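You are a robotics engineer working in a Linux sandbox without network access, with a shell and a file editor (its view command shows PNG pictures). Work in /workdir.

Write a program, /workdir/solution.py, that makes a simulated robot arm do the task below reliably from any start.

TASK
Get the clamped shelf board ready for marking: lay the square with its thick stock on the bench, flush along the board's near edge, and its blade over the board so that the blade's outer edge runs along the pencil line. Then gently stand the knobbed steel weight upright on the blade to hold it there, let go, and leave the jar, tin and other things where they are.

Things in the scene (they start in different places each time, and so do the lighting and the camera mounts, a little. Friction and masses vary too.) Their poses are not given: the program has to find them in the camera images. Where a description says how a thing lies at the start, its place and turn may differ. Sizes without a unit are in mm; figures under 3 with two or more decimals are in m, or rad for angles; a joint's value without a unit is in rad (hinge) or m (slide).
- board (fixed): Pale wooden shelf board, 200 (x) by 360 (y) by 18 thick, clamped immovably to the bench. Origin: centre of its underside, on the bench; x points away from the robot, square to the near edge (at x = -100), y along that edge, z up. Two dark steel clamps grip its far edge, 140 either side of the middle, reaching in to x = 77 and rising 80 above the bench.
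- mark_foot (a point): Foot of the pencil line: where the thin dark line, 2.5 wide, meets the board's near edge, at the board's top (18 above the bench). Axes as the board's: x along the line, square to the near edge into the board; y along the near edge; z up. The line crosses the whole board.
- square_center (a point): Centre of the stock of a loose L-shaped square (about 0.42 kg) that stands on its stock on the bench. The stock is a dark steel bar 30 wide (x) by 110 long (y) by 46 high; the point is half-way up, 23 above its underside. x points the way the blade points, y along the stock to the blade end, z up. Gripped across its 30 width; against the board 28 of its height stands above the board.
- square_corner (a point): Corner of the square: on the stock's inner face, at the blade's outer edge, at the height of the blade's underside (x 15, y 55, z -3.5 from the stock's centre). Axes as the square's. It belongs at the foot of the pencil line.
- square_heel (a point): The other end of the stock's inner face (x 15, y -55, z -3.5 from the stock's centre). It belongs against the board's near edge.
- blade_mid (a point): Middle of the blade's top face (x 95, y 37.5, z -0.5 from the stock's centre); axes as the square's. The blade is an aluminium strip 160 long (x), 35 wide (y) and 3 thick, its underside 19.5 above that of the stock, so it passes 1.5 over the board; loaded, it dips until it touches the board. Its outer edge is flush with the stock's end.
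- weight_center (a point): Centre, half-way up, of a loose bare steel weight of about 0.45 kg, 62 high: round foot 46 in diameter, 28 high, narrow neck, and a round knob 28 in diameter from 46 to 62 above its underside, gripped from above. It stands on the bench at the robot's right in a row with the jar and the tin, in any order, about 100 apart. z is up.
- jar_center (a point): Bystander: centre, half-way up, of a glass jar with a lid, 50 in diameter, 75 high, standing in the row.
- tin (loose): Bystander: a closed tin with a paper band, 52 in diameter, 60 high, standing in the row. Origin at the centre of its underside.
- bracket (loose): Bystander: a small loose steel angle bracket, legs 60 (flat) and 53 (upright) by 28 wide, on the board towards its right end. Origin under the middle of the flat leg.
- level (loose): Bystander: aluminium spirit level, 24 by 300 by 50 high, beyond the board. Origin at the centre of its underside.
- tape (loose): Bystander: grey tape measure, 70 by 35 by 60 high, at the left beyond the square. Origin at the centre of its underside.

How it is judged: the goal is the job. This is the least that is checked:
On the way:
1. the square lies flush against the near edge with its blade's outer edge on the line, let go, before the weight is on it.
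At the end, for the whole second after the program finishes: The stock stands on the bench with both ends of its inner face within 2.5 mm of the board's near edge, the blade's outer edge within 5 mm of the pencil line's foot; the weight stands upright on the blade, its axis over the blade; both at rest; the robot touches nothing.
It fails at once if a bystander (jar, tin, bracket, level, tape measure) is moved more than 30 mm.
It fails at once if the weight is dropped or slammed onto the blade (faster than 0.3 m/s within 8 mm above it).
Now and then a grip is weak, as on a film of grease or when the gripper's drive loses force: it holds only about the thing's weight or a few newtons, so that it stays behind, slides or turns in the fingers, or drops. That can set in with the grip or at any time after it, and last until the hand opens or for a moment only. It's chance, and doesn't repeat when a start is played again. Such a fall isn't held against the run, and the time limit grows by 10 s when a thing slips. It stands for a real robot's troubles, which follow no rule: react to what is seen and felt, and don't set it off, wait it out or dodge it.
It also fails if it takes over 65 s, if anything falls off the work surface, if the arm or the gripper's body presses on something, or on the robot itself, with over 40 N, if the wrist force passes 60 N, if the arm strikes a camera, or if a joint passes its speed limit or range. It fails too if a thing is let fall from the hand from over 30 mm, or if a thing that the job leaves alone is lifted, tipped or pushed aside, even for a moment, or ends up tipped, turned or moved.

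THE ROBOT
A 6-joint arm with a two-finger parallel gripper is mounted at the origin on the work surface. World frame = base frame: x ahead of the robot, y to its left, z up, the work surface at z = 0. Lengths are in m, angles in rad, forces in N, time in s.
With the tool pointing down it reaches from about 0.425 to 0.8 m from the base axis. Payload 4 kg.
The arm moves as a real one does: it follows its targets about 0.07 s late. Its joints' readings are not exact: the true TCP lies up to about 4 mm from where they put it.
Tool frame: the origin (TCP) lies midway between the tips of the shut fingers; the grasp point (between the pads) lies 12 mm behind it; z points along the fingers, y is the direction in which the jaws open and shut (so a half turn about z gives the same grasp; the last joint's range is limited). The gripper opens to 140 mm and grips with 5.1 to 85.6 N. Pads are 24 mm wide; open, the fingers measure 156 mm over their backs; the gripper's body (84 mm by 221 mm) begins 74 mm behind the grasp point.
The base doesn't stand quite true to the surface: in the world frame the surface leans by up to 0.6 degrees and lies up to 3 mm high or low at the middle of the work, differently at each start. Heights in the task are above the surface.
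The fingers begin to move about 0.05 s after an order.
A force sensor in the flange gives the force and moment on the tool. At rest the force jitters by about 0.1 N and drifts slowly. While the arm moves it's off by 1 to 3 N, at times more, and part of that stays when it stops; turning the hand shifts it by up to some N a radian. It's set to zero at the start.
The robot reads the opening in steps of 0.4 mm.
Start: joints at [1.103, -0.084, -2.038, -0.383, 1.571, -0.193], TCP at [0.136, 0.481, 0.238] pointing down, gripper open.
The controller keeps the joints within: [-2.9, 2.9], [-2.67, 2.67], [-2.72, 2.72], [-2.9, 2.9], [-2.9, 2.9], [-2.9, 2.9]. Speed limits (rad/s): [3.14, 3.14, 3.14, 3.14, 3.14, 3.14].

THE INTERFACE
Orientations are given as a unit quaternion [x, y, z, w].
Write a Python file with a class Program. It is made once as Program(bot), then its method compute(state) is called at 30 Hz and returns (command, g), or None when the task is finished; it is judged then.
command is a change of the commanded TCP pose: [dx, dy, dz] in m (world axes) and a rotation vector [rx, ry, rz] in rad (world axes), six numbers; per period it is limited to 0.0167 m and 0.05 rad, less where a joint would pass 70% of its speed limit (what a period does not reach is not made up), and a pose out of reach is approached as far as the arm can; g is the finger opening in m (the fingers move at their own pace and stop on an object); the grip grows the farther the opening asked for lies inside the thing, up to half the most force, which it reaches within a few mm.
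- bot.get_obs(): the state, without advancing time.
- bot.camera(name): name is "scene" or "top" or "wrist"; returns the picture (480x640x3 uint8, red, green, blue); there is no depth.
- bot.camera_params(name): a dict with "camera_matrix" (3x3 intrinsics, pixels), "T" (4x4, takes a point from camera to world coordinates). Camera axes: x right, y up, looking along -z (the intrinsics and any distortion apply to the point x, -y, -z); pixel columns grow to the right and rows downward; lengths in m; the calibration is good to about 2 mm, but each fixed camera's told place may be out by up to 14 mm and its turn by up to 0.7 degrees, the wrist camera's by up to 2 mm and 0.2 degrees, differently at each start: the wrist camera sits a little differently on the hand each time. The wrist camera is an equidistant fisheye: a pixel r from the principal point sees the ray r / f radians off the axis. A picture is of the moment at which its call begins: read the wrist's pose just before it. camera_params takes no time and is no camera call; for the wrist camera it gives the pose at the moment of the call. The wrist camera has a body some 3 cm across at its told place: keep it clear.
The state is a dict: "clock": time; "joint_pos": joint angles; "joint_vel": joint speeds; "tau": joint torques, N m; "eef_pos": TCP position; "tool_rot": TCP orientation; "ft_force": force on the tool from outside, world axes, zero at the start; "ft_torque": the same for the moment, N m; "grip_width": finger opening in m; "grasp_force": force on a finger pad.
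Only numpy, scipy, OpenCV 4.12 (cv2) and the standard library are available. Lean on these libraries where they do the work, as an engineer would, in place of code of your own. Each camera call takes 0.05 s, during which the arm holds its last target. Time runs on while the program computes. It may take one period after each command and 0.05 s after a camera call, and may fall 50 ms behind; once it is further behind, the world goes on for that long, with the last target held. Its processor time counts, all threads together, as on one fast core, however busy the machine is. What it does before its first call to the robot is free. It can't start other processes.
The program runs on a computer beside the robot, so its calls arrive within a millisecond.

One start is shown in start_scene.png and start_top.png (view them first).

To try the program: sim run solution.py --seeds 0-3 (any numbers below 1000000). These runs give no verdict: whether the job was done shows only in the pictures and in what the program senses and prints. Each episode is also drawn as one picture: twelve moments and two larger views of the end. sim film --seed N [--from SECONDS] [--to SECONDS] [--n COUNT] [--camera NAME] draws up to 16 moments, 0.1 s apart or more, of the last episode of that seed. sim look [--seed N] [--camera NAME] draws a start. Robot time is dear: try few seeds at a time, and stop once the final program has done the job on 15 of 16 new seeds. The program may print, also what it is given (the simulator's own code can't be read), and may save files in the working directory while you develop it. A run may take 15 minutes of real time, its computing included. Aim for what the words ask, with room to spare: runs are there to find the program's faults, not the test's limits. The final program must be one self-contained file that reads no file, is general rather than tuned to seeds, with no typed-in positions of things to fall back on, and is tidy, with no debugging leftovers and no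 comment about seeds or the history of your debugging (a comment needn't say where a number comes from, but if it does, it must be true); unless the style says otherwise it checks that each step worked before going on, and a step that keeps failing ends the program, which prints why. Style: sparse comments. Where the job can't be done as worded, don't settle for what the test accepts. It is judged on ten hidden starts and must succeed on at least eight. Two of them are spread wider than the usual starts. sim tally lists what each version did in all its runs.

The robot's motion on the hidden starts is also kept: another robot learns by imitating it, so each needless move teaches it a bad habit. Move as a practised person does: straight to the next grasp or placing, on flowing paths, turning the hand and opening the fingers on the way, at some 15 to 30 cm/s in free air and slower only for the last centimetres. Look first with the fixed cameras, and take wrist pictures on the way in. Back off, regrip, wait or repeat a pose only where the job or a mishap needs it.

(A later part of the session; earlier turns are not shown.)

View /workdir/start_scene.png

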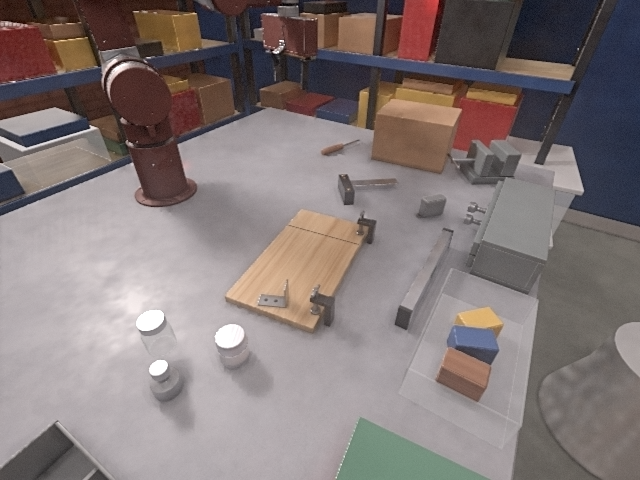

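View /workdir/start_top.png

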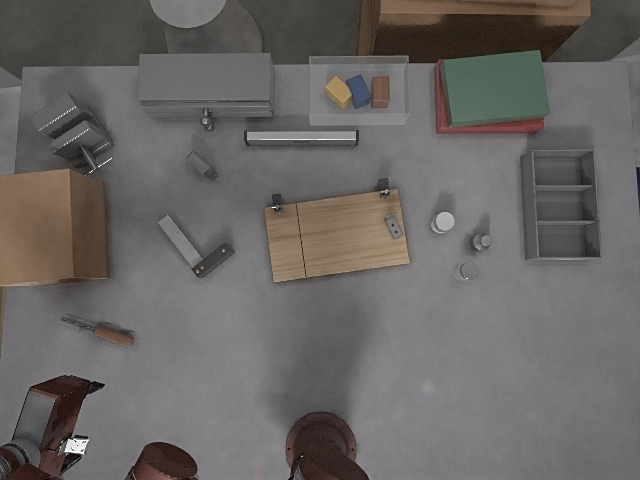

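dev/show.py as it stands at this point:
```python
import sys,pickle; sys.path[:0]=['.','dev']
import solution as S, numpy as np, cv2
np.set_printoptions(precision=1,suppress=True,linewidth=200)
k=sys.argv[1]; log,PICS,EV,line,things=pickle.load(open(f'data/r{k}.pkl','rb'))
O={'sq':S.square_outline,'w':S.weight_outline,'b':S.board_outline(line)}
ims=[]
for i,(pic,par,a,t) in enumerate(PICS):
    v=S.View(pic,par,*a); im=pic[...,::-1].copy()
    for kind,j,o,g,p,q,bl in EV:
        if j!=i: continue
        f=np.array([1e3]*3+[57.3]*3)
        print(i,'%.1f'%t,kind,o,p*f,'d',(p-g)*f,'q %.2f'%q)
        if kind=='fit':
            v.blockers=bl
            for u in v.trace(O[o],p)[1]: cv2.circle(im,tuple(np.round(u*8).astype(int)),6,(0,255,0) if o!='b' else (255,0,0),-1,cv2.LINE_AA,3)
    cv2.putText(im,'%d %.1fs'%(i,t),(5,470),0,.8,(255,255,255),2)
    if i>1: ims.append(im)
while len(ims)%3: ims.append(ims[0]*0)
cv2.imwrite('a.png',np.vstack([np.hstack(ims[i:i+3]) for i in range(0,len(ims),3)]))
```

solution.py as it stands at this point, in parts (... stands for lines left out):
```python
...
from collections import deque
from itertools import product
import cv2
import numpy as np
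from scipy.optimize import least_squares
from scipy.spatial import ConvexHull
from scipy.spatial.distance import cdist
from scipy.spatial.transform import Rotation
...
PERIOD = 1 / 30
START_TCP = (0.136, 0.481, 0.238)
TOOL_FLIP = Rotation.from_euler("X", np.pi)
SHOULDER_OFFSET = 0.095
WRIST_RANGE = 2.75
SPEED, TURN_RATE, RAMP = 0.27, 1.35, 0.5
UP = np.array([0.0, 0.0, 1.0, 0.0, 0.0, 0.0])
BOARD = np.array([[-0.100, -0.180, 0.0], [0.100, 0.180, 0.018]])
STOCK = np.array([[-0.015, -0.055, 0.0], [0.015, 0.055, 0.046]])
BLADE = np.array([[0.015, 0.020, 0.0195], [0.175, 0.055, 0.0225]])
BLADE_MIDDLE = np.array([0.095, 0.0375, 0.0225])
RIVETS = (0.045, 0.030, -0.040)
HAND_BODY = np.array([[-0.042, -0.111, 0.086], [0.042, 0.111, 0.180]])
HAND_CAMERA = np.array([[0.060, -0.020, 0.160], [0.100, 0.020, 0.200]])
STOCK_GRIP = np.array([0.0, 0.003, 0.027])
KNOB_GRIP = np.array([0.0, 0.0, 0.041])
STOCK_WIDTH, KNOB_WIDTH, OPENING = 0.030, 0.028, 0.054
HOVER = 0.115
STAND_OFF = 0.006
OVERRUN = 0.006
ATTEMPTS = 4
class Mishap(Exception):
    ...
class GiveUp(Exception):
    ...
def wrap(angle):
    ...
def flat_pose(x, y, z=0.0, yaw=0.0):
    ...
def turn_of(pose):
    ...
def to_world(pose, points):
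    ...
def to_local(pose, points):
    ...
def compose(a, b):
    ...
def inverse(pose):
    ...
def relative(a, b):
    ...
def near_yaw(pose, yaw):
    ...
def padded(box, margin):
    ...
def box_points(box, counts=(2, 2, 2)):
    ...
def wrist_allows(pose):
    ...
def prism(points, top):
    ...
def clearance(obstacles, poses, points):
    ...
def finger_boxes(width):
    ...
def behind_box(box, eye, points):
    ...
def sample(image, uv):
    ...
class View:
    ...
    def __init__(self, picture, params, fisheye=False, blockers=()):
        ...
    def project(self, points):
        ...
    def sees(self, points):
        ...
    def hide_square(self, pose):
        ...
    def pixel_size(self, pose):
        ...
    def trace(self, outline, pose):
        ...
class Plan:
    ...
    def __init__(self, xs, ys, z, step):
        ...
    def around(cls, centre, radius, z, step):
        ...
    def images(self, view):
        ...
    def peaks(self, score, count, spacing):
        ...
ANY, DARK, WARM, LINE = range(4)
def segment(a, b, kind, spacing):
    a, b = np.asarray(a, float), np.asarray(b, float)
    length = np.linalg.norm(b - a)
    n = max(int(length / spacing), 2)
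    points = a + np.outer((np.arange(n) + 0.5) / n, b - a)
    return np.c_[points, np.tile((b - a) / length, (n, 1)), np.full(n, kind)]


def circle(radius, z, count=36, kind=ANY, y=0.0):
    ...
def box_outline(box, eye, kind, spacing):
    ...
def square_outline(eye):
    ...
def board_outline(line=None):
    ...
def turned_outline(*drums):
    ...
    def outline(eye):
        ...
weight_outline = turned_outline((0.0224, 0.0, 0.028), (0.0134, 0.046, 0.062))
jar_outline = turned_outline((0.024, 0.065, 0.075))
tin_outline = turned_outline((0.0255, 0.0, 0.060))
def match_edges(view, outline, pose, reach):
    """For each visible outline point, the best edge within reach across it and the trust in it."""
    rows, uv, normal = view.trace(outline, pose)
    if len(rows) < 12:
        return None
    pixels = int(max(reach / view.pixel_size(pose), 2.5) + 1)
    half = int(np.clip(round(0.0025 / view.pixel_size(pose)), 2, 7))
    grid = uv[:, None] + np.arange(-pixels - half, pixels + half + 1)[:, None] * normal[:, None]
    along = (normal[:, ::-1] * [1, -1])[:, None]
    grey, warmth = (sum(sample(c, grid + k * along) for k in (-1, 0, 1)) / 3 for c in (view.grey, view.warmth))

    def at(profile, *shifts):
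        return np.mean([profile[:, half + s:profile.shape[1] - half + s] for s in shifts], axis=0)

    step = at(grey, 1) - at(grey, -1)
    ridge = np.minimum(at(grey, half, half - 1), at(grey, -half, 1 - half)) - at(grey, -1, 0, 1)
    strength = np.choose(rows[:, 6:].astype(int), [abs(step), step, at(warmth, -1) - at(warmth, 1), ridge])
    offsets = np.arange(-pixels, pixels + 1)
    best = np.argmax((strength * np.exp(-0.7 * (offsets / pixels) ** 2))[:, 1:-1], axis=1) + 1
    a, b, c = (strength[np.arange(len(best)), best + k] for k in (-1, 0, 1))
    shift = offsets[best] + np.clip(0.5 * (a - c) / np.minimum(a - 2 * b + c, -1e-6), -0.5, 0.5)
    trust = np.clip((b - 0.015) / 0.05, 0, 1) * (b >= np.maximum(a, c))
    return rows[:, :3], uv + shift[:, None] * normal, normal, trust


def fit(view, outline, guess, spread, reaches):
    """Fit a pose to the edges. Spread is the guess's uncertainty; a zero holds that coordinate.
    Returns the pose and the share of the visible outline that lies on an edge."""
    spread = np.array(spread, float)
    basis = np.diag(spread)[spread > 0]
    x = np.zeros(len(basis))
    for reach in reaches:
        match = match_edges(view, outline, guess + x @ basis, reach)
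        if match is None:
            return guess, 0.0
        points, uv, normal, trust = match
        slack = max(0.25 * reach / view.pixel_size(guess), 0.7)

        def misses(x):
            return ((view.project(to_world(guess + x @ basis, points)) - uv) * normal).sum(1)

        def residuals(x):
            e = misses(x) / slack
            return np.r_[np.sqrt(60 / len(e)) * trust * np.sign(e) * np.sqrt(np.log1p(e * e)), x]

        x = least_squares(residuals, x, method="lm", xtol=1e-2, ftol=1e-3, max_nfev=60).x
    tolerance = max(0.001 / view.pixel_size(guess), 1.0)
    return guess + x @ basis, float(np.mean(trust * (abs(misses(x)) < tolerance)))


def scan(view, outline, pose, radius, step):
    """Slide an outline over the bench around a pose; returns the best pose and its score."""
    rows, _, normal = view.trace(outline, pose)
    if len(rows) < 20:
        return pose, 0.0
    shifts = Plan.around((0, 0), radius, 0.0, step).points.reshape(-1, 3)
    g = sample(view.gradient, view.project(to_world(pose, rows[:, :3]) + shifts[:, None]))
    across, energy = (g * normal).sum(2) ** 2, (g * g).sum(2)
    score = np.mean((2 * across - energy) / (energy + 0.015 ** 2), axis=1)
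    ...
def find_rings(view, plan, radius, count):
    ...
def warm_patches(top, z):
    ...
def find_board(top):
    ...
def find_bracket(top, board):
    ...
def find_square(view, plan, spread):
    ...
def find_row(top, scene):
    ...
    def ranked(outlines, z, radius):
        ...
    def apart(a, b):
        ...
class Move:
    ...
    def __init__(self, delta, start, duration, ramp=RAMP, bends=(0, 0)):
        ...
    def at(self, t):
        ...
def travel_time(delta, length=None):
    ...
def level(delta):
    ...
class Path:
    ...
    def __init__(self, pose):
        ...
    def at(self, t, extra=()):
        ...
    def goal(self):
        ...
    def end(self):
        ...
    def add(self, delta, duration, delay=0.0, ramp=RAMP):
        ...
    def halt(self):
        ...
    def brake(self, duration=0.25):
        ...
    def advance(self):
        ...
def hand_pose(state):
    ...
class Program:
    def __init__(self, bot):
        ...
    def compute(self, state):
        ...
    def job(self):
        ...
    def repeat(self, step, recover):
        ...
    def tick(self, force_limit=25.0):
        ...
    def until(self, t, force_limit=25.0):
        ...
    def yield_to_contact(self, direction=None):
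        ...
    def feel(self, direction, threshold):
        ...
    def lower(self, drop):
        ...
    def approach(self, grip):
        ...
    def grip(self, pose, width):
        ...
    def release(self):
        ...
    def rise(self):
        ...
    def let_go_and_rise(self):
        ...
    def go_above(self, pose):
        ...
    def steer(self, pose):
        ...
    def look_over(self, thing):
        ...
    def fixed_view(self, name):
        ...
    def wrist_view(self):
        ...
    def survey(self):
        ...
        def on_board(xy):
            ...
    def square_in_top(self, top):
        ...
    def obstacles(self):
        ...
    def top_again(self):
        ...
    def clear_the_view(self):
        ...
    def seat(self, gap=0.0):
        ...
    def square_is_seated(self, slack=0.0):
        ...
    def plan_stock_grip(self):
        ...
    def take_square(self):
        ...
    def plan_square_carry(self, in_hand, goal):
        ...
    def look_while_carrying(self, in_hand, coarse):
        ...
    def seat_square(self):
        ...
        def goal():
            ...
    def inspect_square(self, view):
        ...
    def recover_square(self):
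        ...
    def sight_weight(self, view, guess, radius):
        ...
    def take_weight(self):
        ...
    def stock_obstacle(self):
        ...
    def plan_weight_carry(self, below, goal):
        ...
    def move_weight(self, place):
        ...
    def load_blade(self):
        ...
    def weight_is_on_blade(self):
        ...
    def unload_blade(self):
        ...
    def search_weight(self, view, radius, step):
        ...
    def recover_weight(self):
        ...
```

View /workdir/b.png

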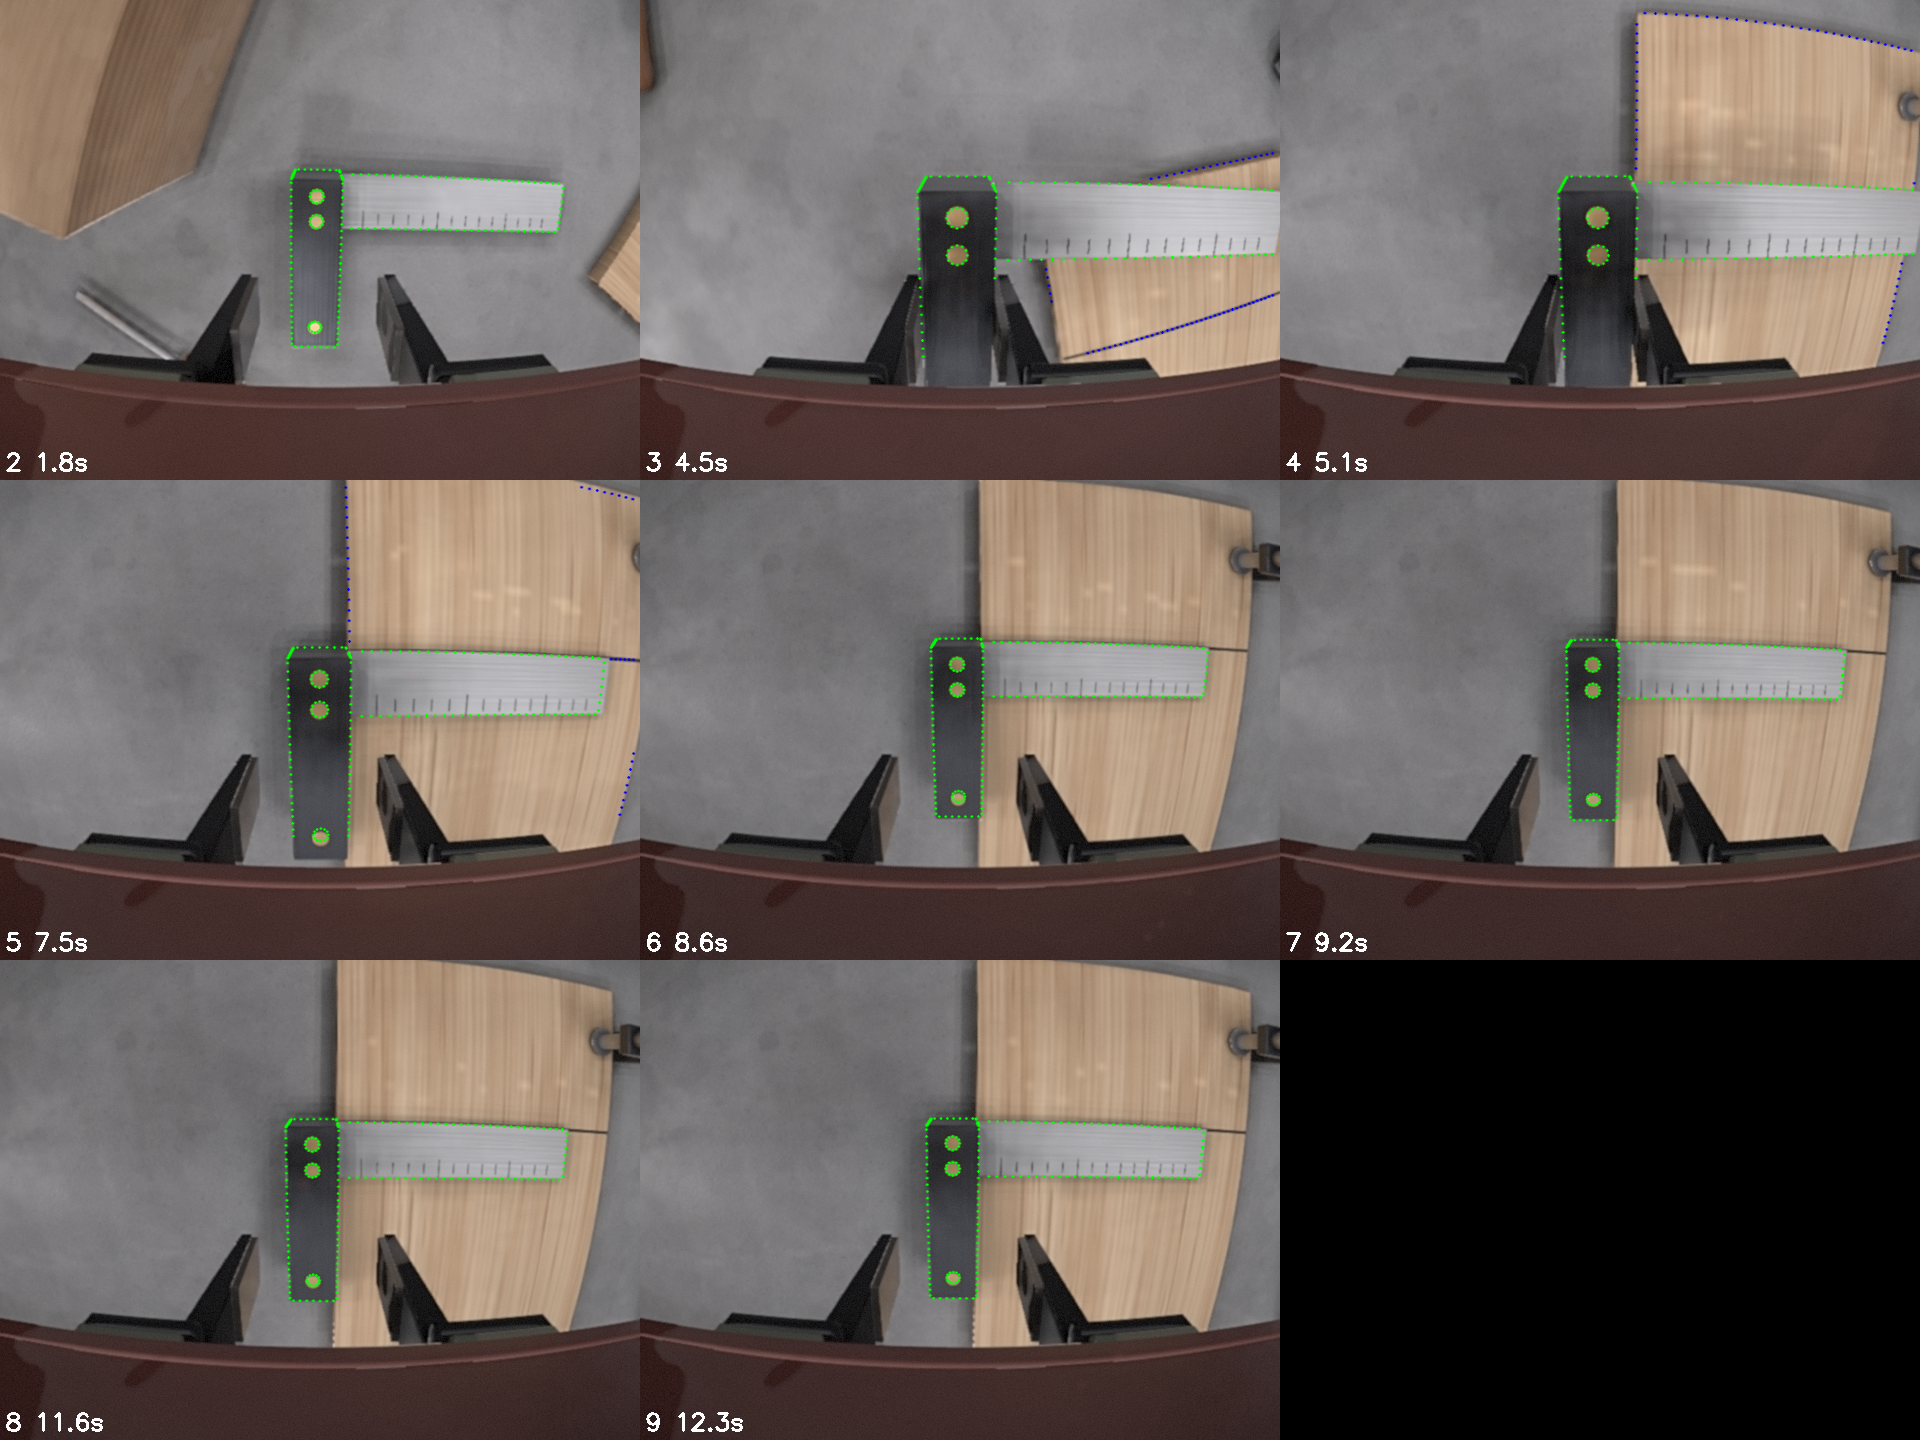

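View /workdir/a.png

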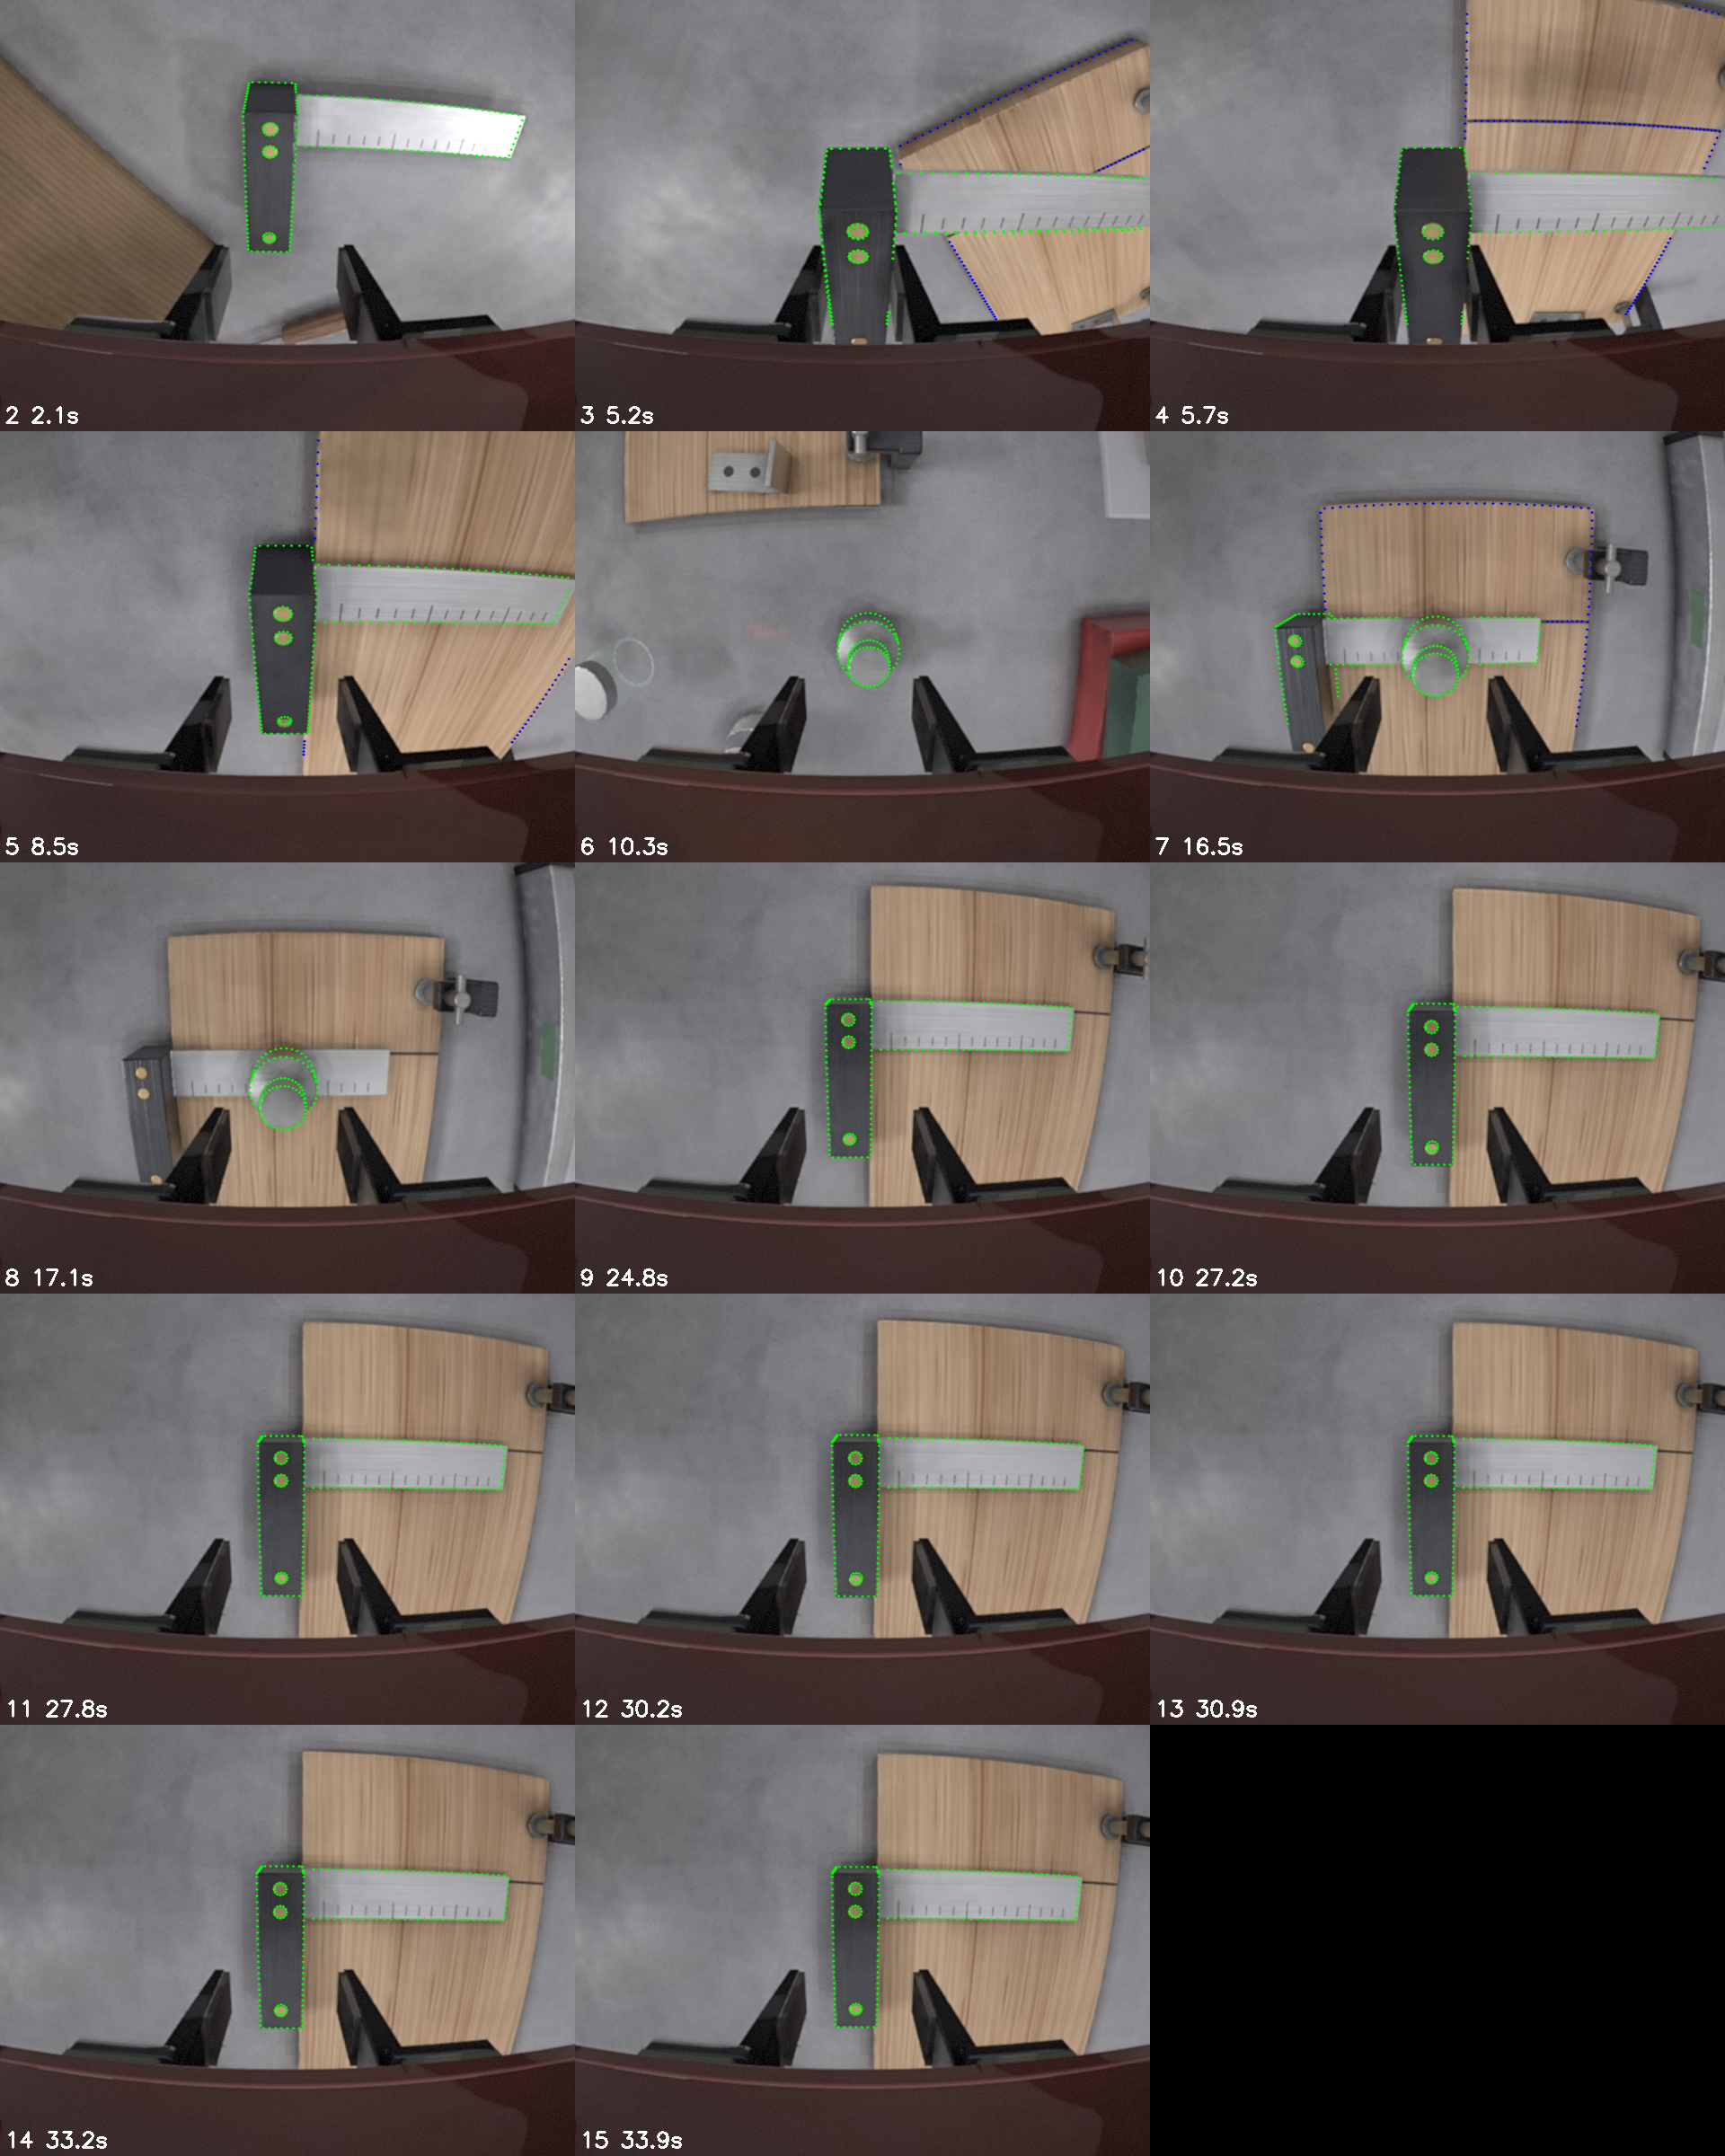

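```bash
cd /workdir; python3 - <<'E'
s=open('solution.py').read()
def rep(a,b):
    global s
    assert s.count(a)==1,(s.count(a),a)
    s=s.replace(a,b)
def between(a,b,new):
    global s
    i=s.index(a); j=s.index(b,i); s=s[:i]+new+s[j:]
rep("    return rows[:, :3], uv + shift","    return rows, uv + shift")
between("def fit(","def scan(",'''def fit(view, outline, guess, spread, reaches):
    """Fit a pose to the edges. Spread is the guess's uncertainty; a zero holds that coordinate.
    Returns the pose and the share of the visible outline that lies on an edge."""
    spread = np.array(spread, float)
    basis = np.diag(spread)[spread > 0]
    # Bevels and blur shift each kind of edge by some tenths of a pixel; those shifts are fitted too.
    x, n = np.zeros(len(basis) + 3), len(basis)
    for reach in reaches:
        match = match_edges(view, outline, guess + x[:n] @ basis, reach)
        if match is None:
            return guess, 0.0
        rows, uv, normal, trust = match
        kinds = 0.4 * (rows[:, 6:] == [ANY, DARK, WARM])
        slack = max(0.25 * reach / view.pixel_size(guess), 0.7)

        def misses(x):
            pixels = view.project(to_world(guess + x[:n] @ basis, rows[:, :3]))
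            return ((pixels - uv) * normal).sum(1) + kinds @ x[n:]

        def residuals(x):
            e = misses(x) / slack
            return np.r_[np.sqrt(100 / len(e)) * trust * np.sign(e) * np.sqrt(np.log1p(e * e)), x]

        x = least_squares(residuals, x, method="lm", xtol=1e-2, ftol=1e-3, max_nfev=80).x
    tolerance = max(0.001 / view.pixel_size(guess), 1.0)
    return guess + x[:n] @ basis, float(np.mean(trust * (abs(misses(x)) < tolerance)))


''')
rep("n = max(int(length / spacing), 2)","n = max(int(length / spacing), int(min(length / 0.002, 14)), 2)")
open('solution.py','w').write(s)
E
cat > dev/t5.py <<'E'
import sys,pickle; sys.path[:0]=['.','dev']
from solution import *
np.set_printoptions(precision=1,suppress=True,linewidth=200)
for k in sys.argv[1:]:
    log,PICS,EV,line,things=pickle.load(open(f'data/r{k}.pkl','rb'))
    O={'sq':square_outline,'w':weight_outline,'b':board_outline(line)}
    out=[]
    for kind,j,o,g,p,q,bl in EV:
        if kind!='fit' or j<2 or j>10: continue
        v=View(*PICS[j][:2],True,bl)
        p2,q2=fit(v,O[o],p,[.01,.01,.01,.1*(o!='w'),0,0],[.004,.002,.0015])
        out.append('%d%s %.1f>%.1f(%.2f)'%(j,o,p[2]*1e3,p2[2]*1e3,q2))
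    z=[(b[0].split('/')[-1],b[1]['eef_pos'][2]*1e3) for a,b in zip(log,log[1:]) if a[3]!=b[3]]
    print(k,*out,'\n    TCP z at open/close',*['%s %.1f'%x for x in z])
E
python3 dev/t5.py 0 1 2 3 4 5 6 7
```

```text
0 2sq -0.2>-0.2(0.79) 3sq 55.5>52.5(0.77) 3b -2.7>-3.3(0.94) 4sq 55.9>53.5(0.76) 4b -3.1>-3.0(0.98) 5sq -1.9>-1.0(0.68) 5b -1.9>-2.5(0.98) 6w -4.2>-7.1(0.60) 7w 19.5>21.6(0.49) 7sq -3.5>-3.5(0.66) 7b -3.5>-0.5(0.93) 
    TCP z at open/close descend_and_grip 27.1 release 26.2 descend_and_grip 37.3 release 62.5
1 2sq -2.2>-2.5(0.68) 3sq 56.3>49.6(0.69) 3b -4.2>-4.0(0.87) 4sq 56.5>50.3(0.74) 4sq 49.4>49.3(0.80) 4b -5.4>-5.3(0.97) 5sq -4.6>-0.9(0.71) 5b -4.6>-6.0(1.00) 6w -4.8>-8.2(0.55) 7w 20.2>22.8(0.61) 7sq -5.4>-4.9(0.85) 7b -5.4>-4.0(0.94) 
    TCP z at open/close descend_and_grip 25.2 release 30.8 descend_and_grip 36.7 release 57.9
2 2sq -3.1>-3.6(0.89) 3sq 54.0>50.7(0.82) 3b -5.1>-5.4(0.95) 4sq 52.7>49.4(0.74) 4b -5.9>-5.9(1.00) 5sq -8.8>-3.4(0.64) 5b -8.8>-3.5(0.94) 6sq -9.6>-8.2(0.78) 7sq -6.6>-4.6(0.74) 8sq -7.1>-6.0(0.68) 9sq -7.3>-4.7(0.74) 
    TCP z at open/close grip 24.3 release 22.7 grip 20.8 release 20.6 grip 20.1
3 2sq -7.6>-4.2(0.82) 3sq 48.2>51.0(0.73) 3b -4.2>-3.6(0.89) 4sq 46.8>48.1(0.55) 4b -4.4>-4.4(0.96) 5sq -5.0>-3.7(0.65) 5b -5.0>-5.1(0.97) 6w -11.1>-17.3(0.66) 7w 12.3>9.6(0.60) 7sq -7.7>-5.7(0.77) 7b -7.7>-6.1(0.93) 
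    TCP z at open/close grip 20.0 release 20.0 grip 30.4 release 54.4
4 2sq -3.3>-3.7(0.90) 3sq 53.7>49.9(0.75) 3b -3.3>-3.2(0.99) 4sq 52.2>48.3(0.75) 4sq 48.6>49.8(0.75) 4b -5.3>-5.6(0.97) 5sq -4.9>-4.3(0.83) 5b -4.9>-4.9(1.00) 6w -6.9>-8.0(0.67) 7w 14.8>15.6(0.66) 7sq -4.6>-4.1(0.78) 7b -4.6>-3.6(0.93) 
    TCP z at open/close grip 24.0 release 25.6 grip 34.5 release 56.5
5 2sq -3.0>-2.8(0.69) 3sq 53.8>49.3(0.71) 3sq 48.7>49.0(0.69) 3b -6.2>-6.1(0.92) 4sq 46.9>50.2(0.75) 4b -6.8>-6.7(0.92) 5sq -5.8>-5.1(0.71) 5b -5.8>-7.9(1.00) 6w -13.5>-18.8(0.70) 7w 9.8>4.9(0.59) 7sq -12.6>-11.9(0.49) 7b -9.8>-5.8(0.73) 
    TCP z at open/close grip 24.2 release 21.9 grip 27.9 release 52.7
6 2sq -1.7>-2.3(0.80) 3sq -1.8>-2.1(0.86) 4sq -1.9>-2.4(0.78) 5sq 81.4>79.2(0.74) 5b -5.5>-5.7(0.89) 6sq 79.9>78.1(0.77) 6b -2.9>-2.8(0.95) 7sq -2.6>-1.4(0.72) 7b -2.6>-3.0(0.92) 8w -5.1>-4.4(0.64) 9w 14.8>13.6(0.67) 9sq -2.8>-2.5(0.67) 9b -2.8>-0.9(0.95) 
    TCP z at open/close grip 25.4 release 95.9 grip 25.5 release 26.3 grip 36.3 release 58.8
7 2sq -1.5>1.6(0.81) 3sq 81.0>81.5(0.61) 3sq 78.5>79.1(0.59) 3b -2.8>-3.1(1.00) 4sq 76.4>76.9(0.66) 4b -3.1>-3.2(0.92) 5sq -6.1>-5.7(0.67) 5b -6.1>-2.7(0.91) 6w -9.4>-13.2(0.70) 7w 16.8>17.5(0.57) 7sq -4.2>-2.9(0.79) 7b -4.2>-1.8(0.95) 8w 18.0>17.5(0.56) 9sq -5.3>-2.2(0.75) 10sq -7.7>-7.2(0.76) 
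    TCP z at open/close grip 28.8 release 27.6 grip 31.9 release 56.8 grip 59.5 release 34.9 grip 22.5 release 22.1 grip 21.7 release 21.6 grip 21.4 release 21.3 grip 22.4
```

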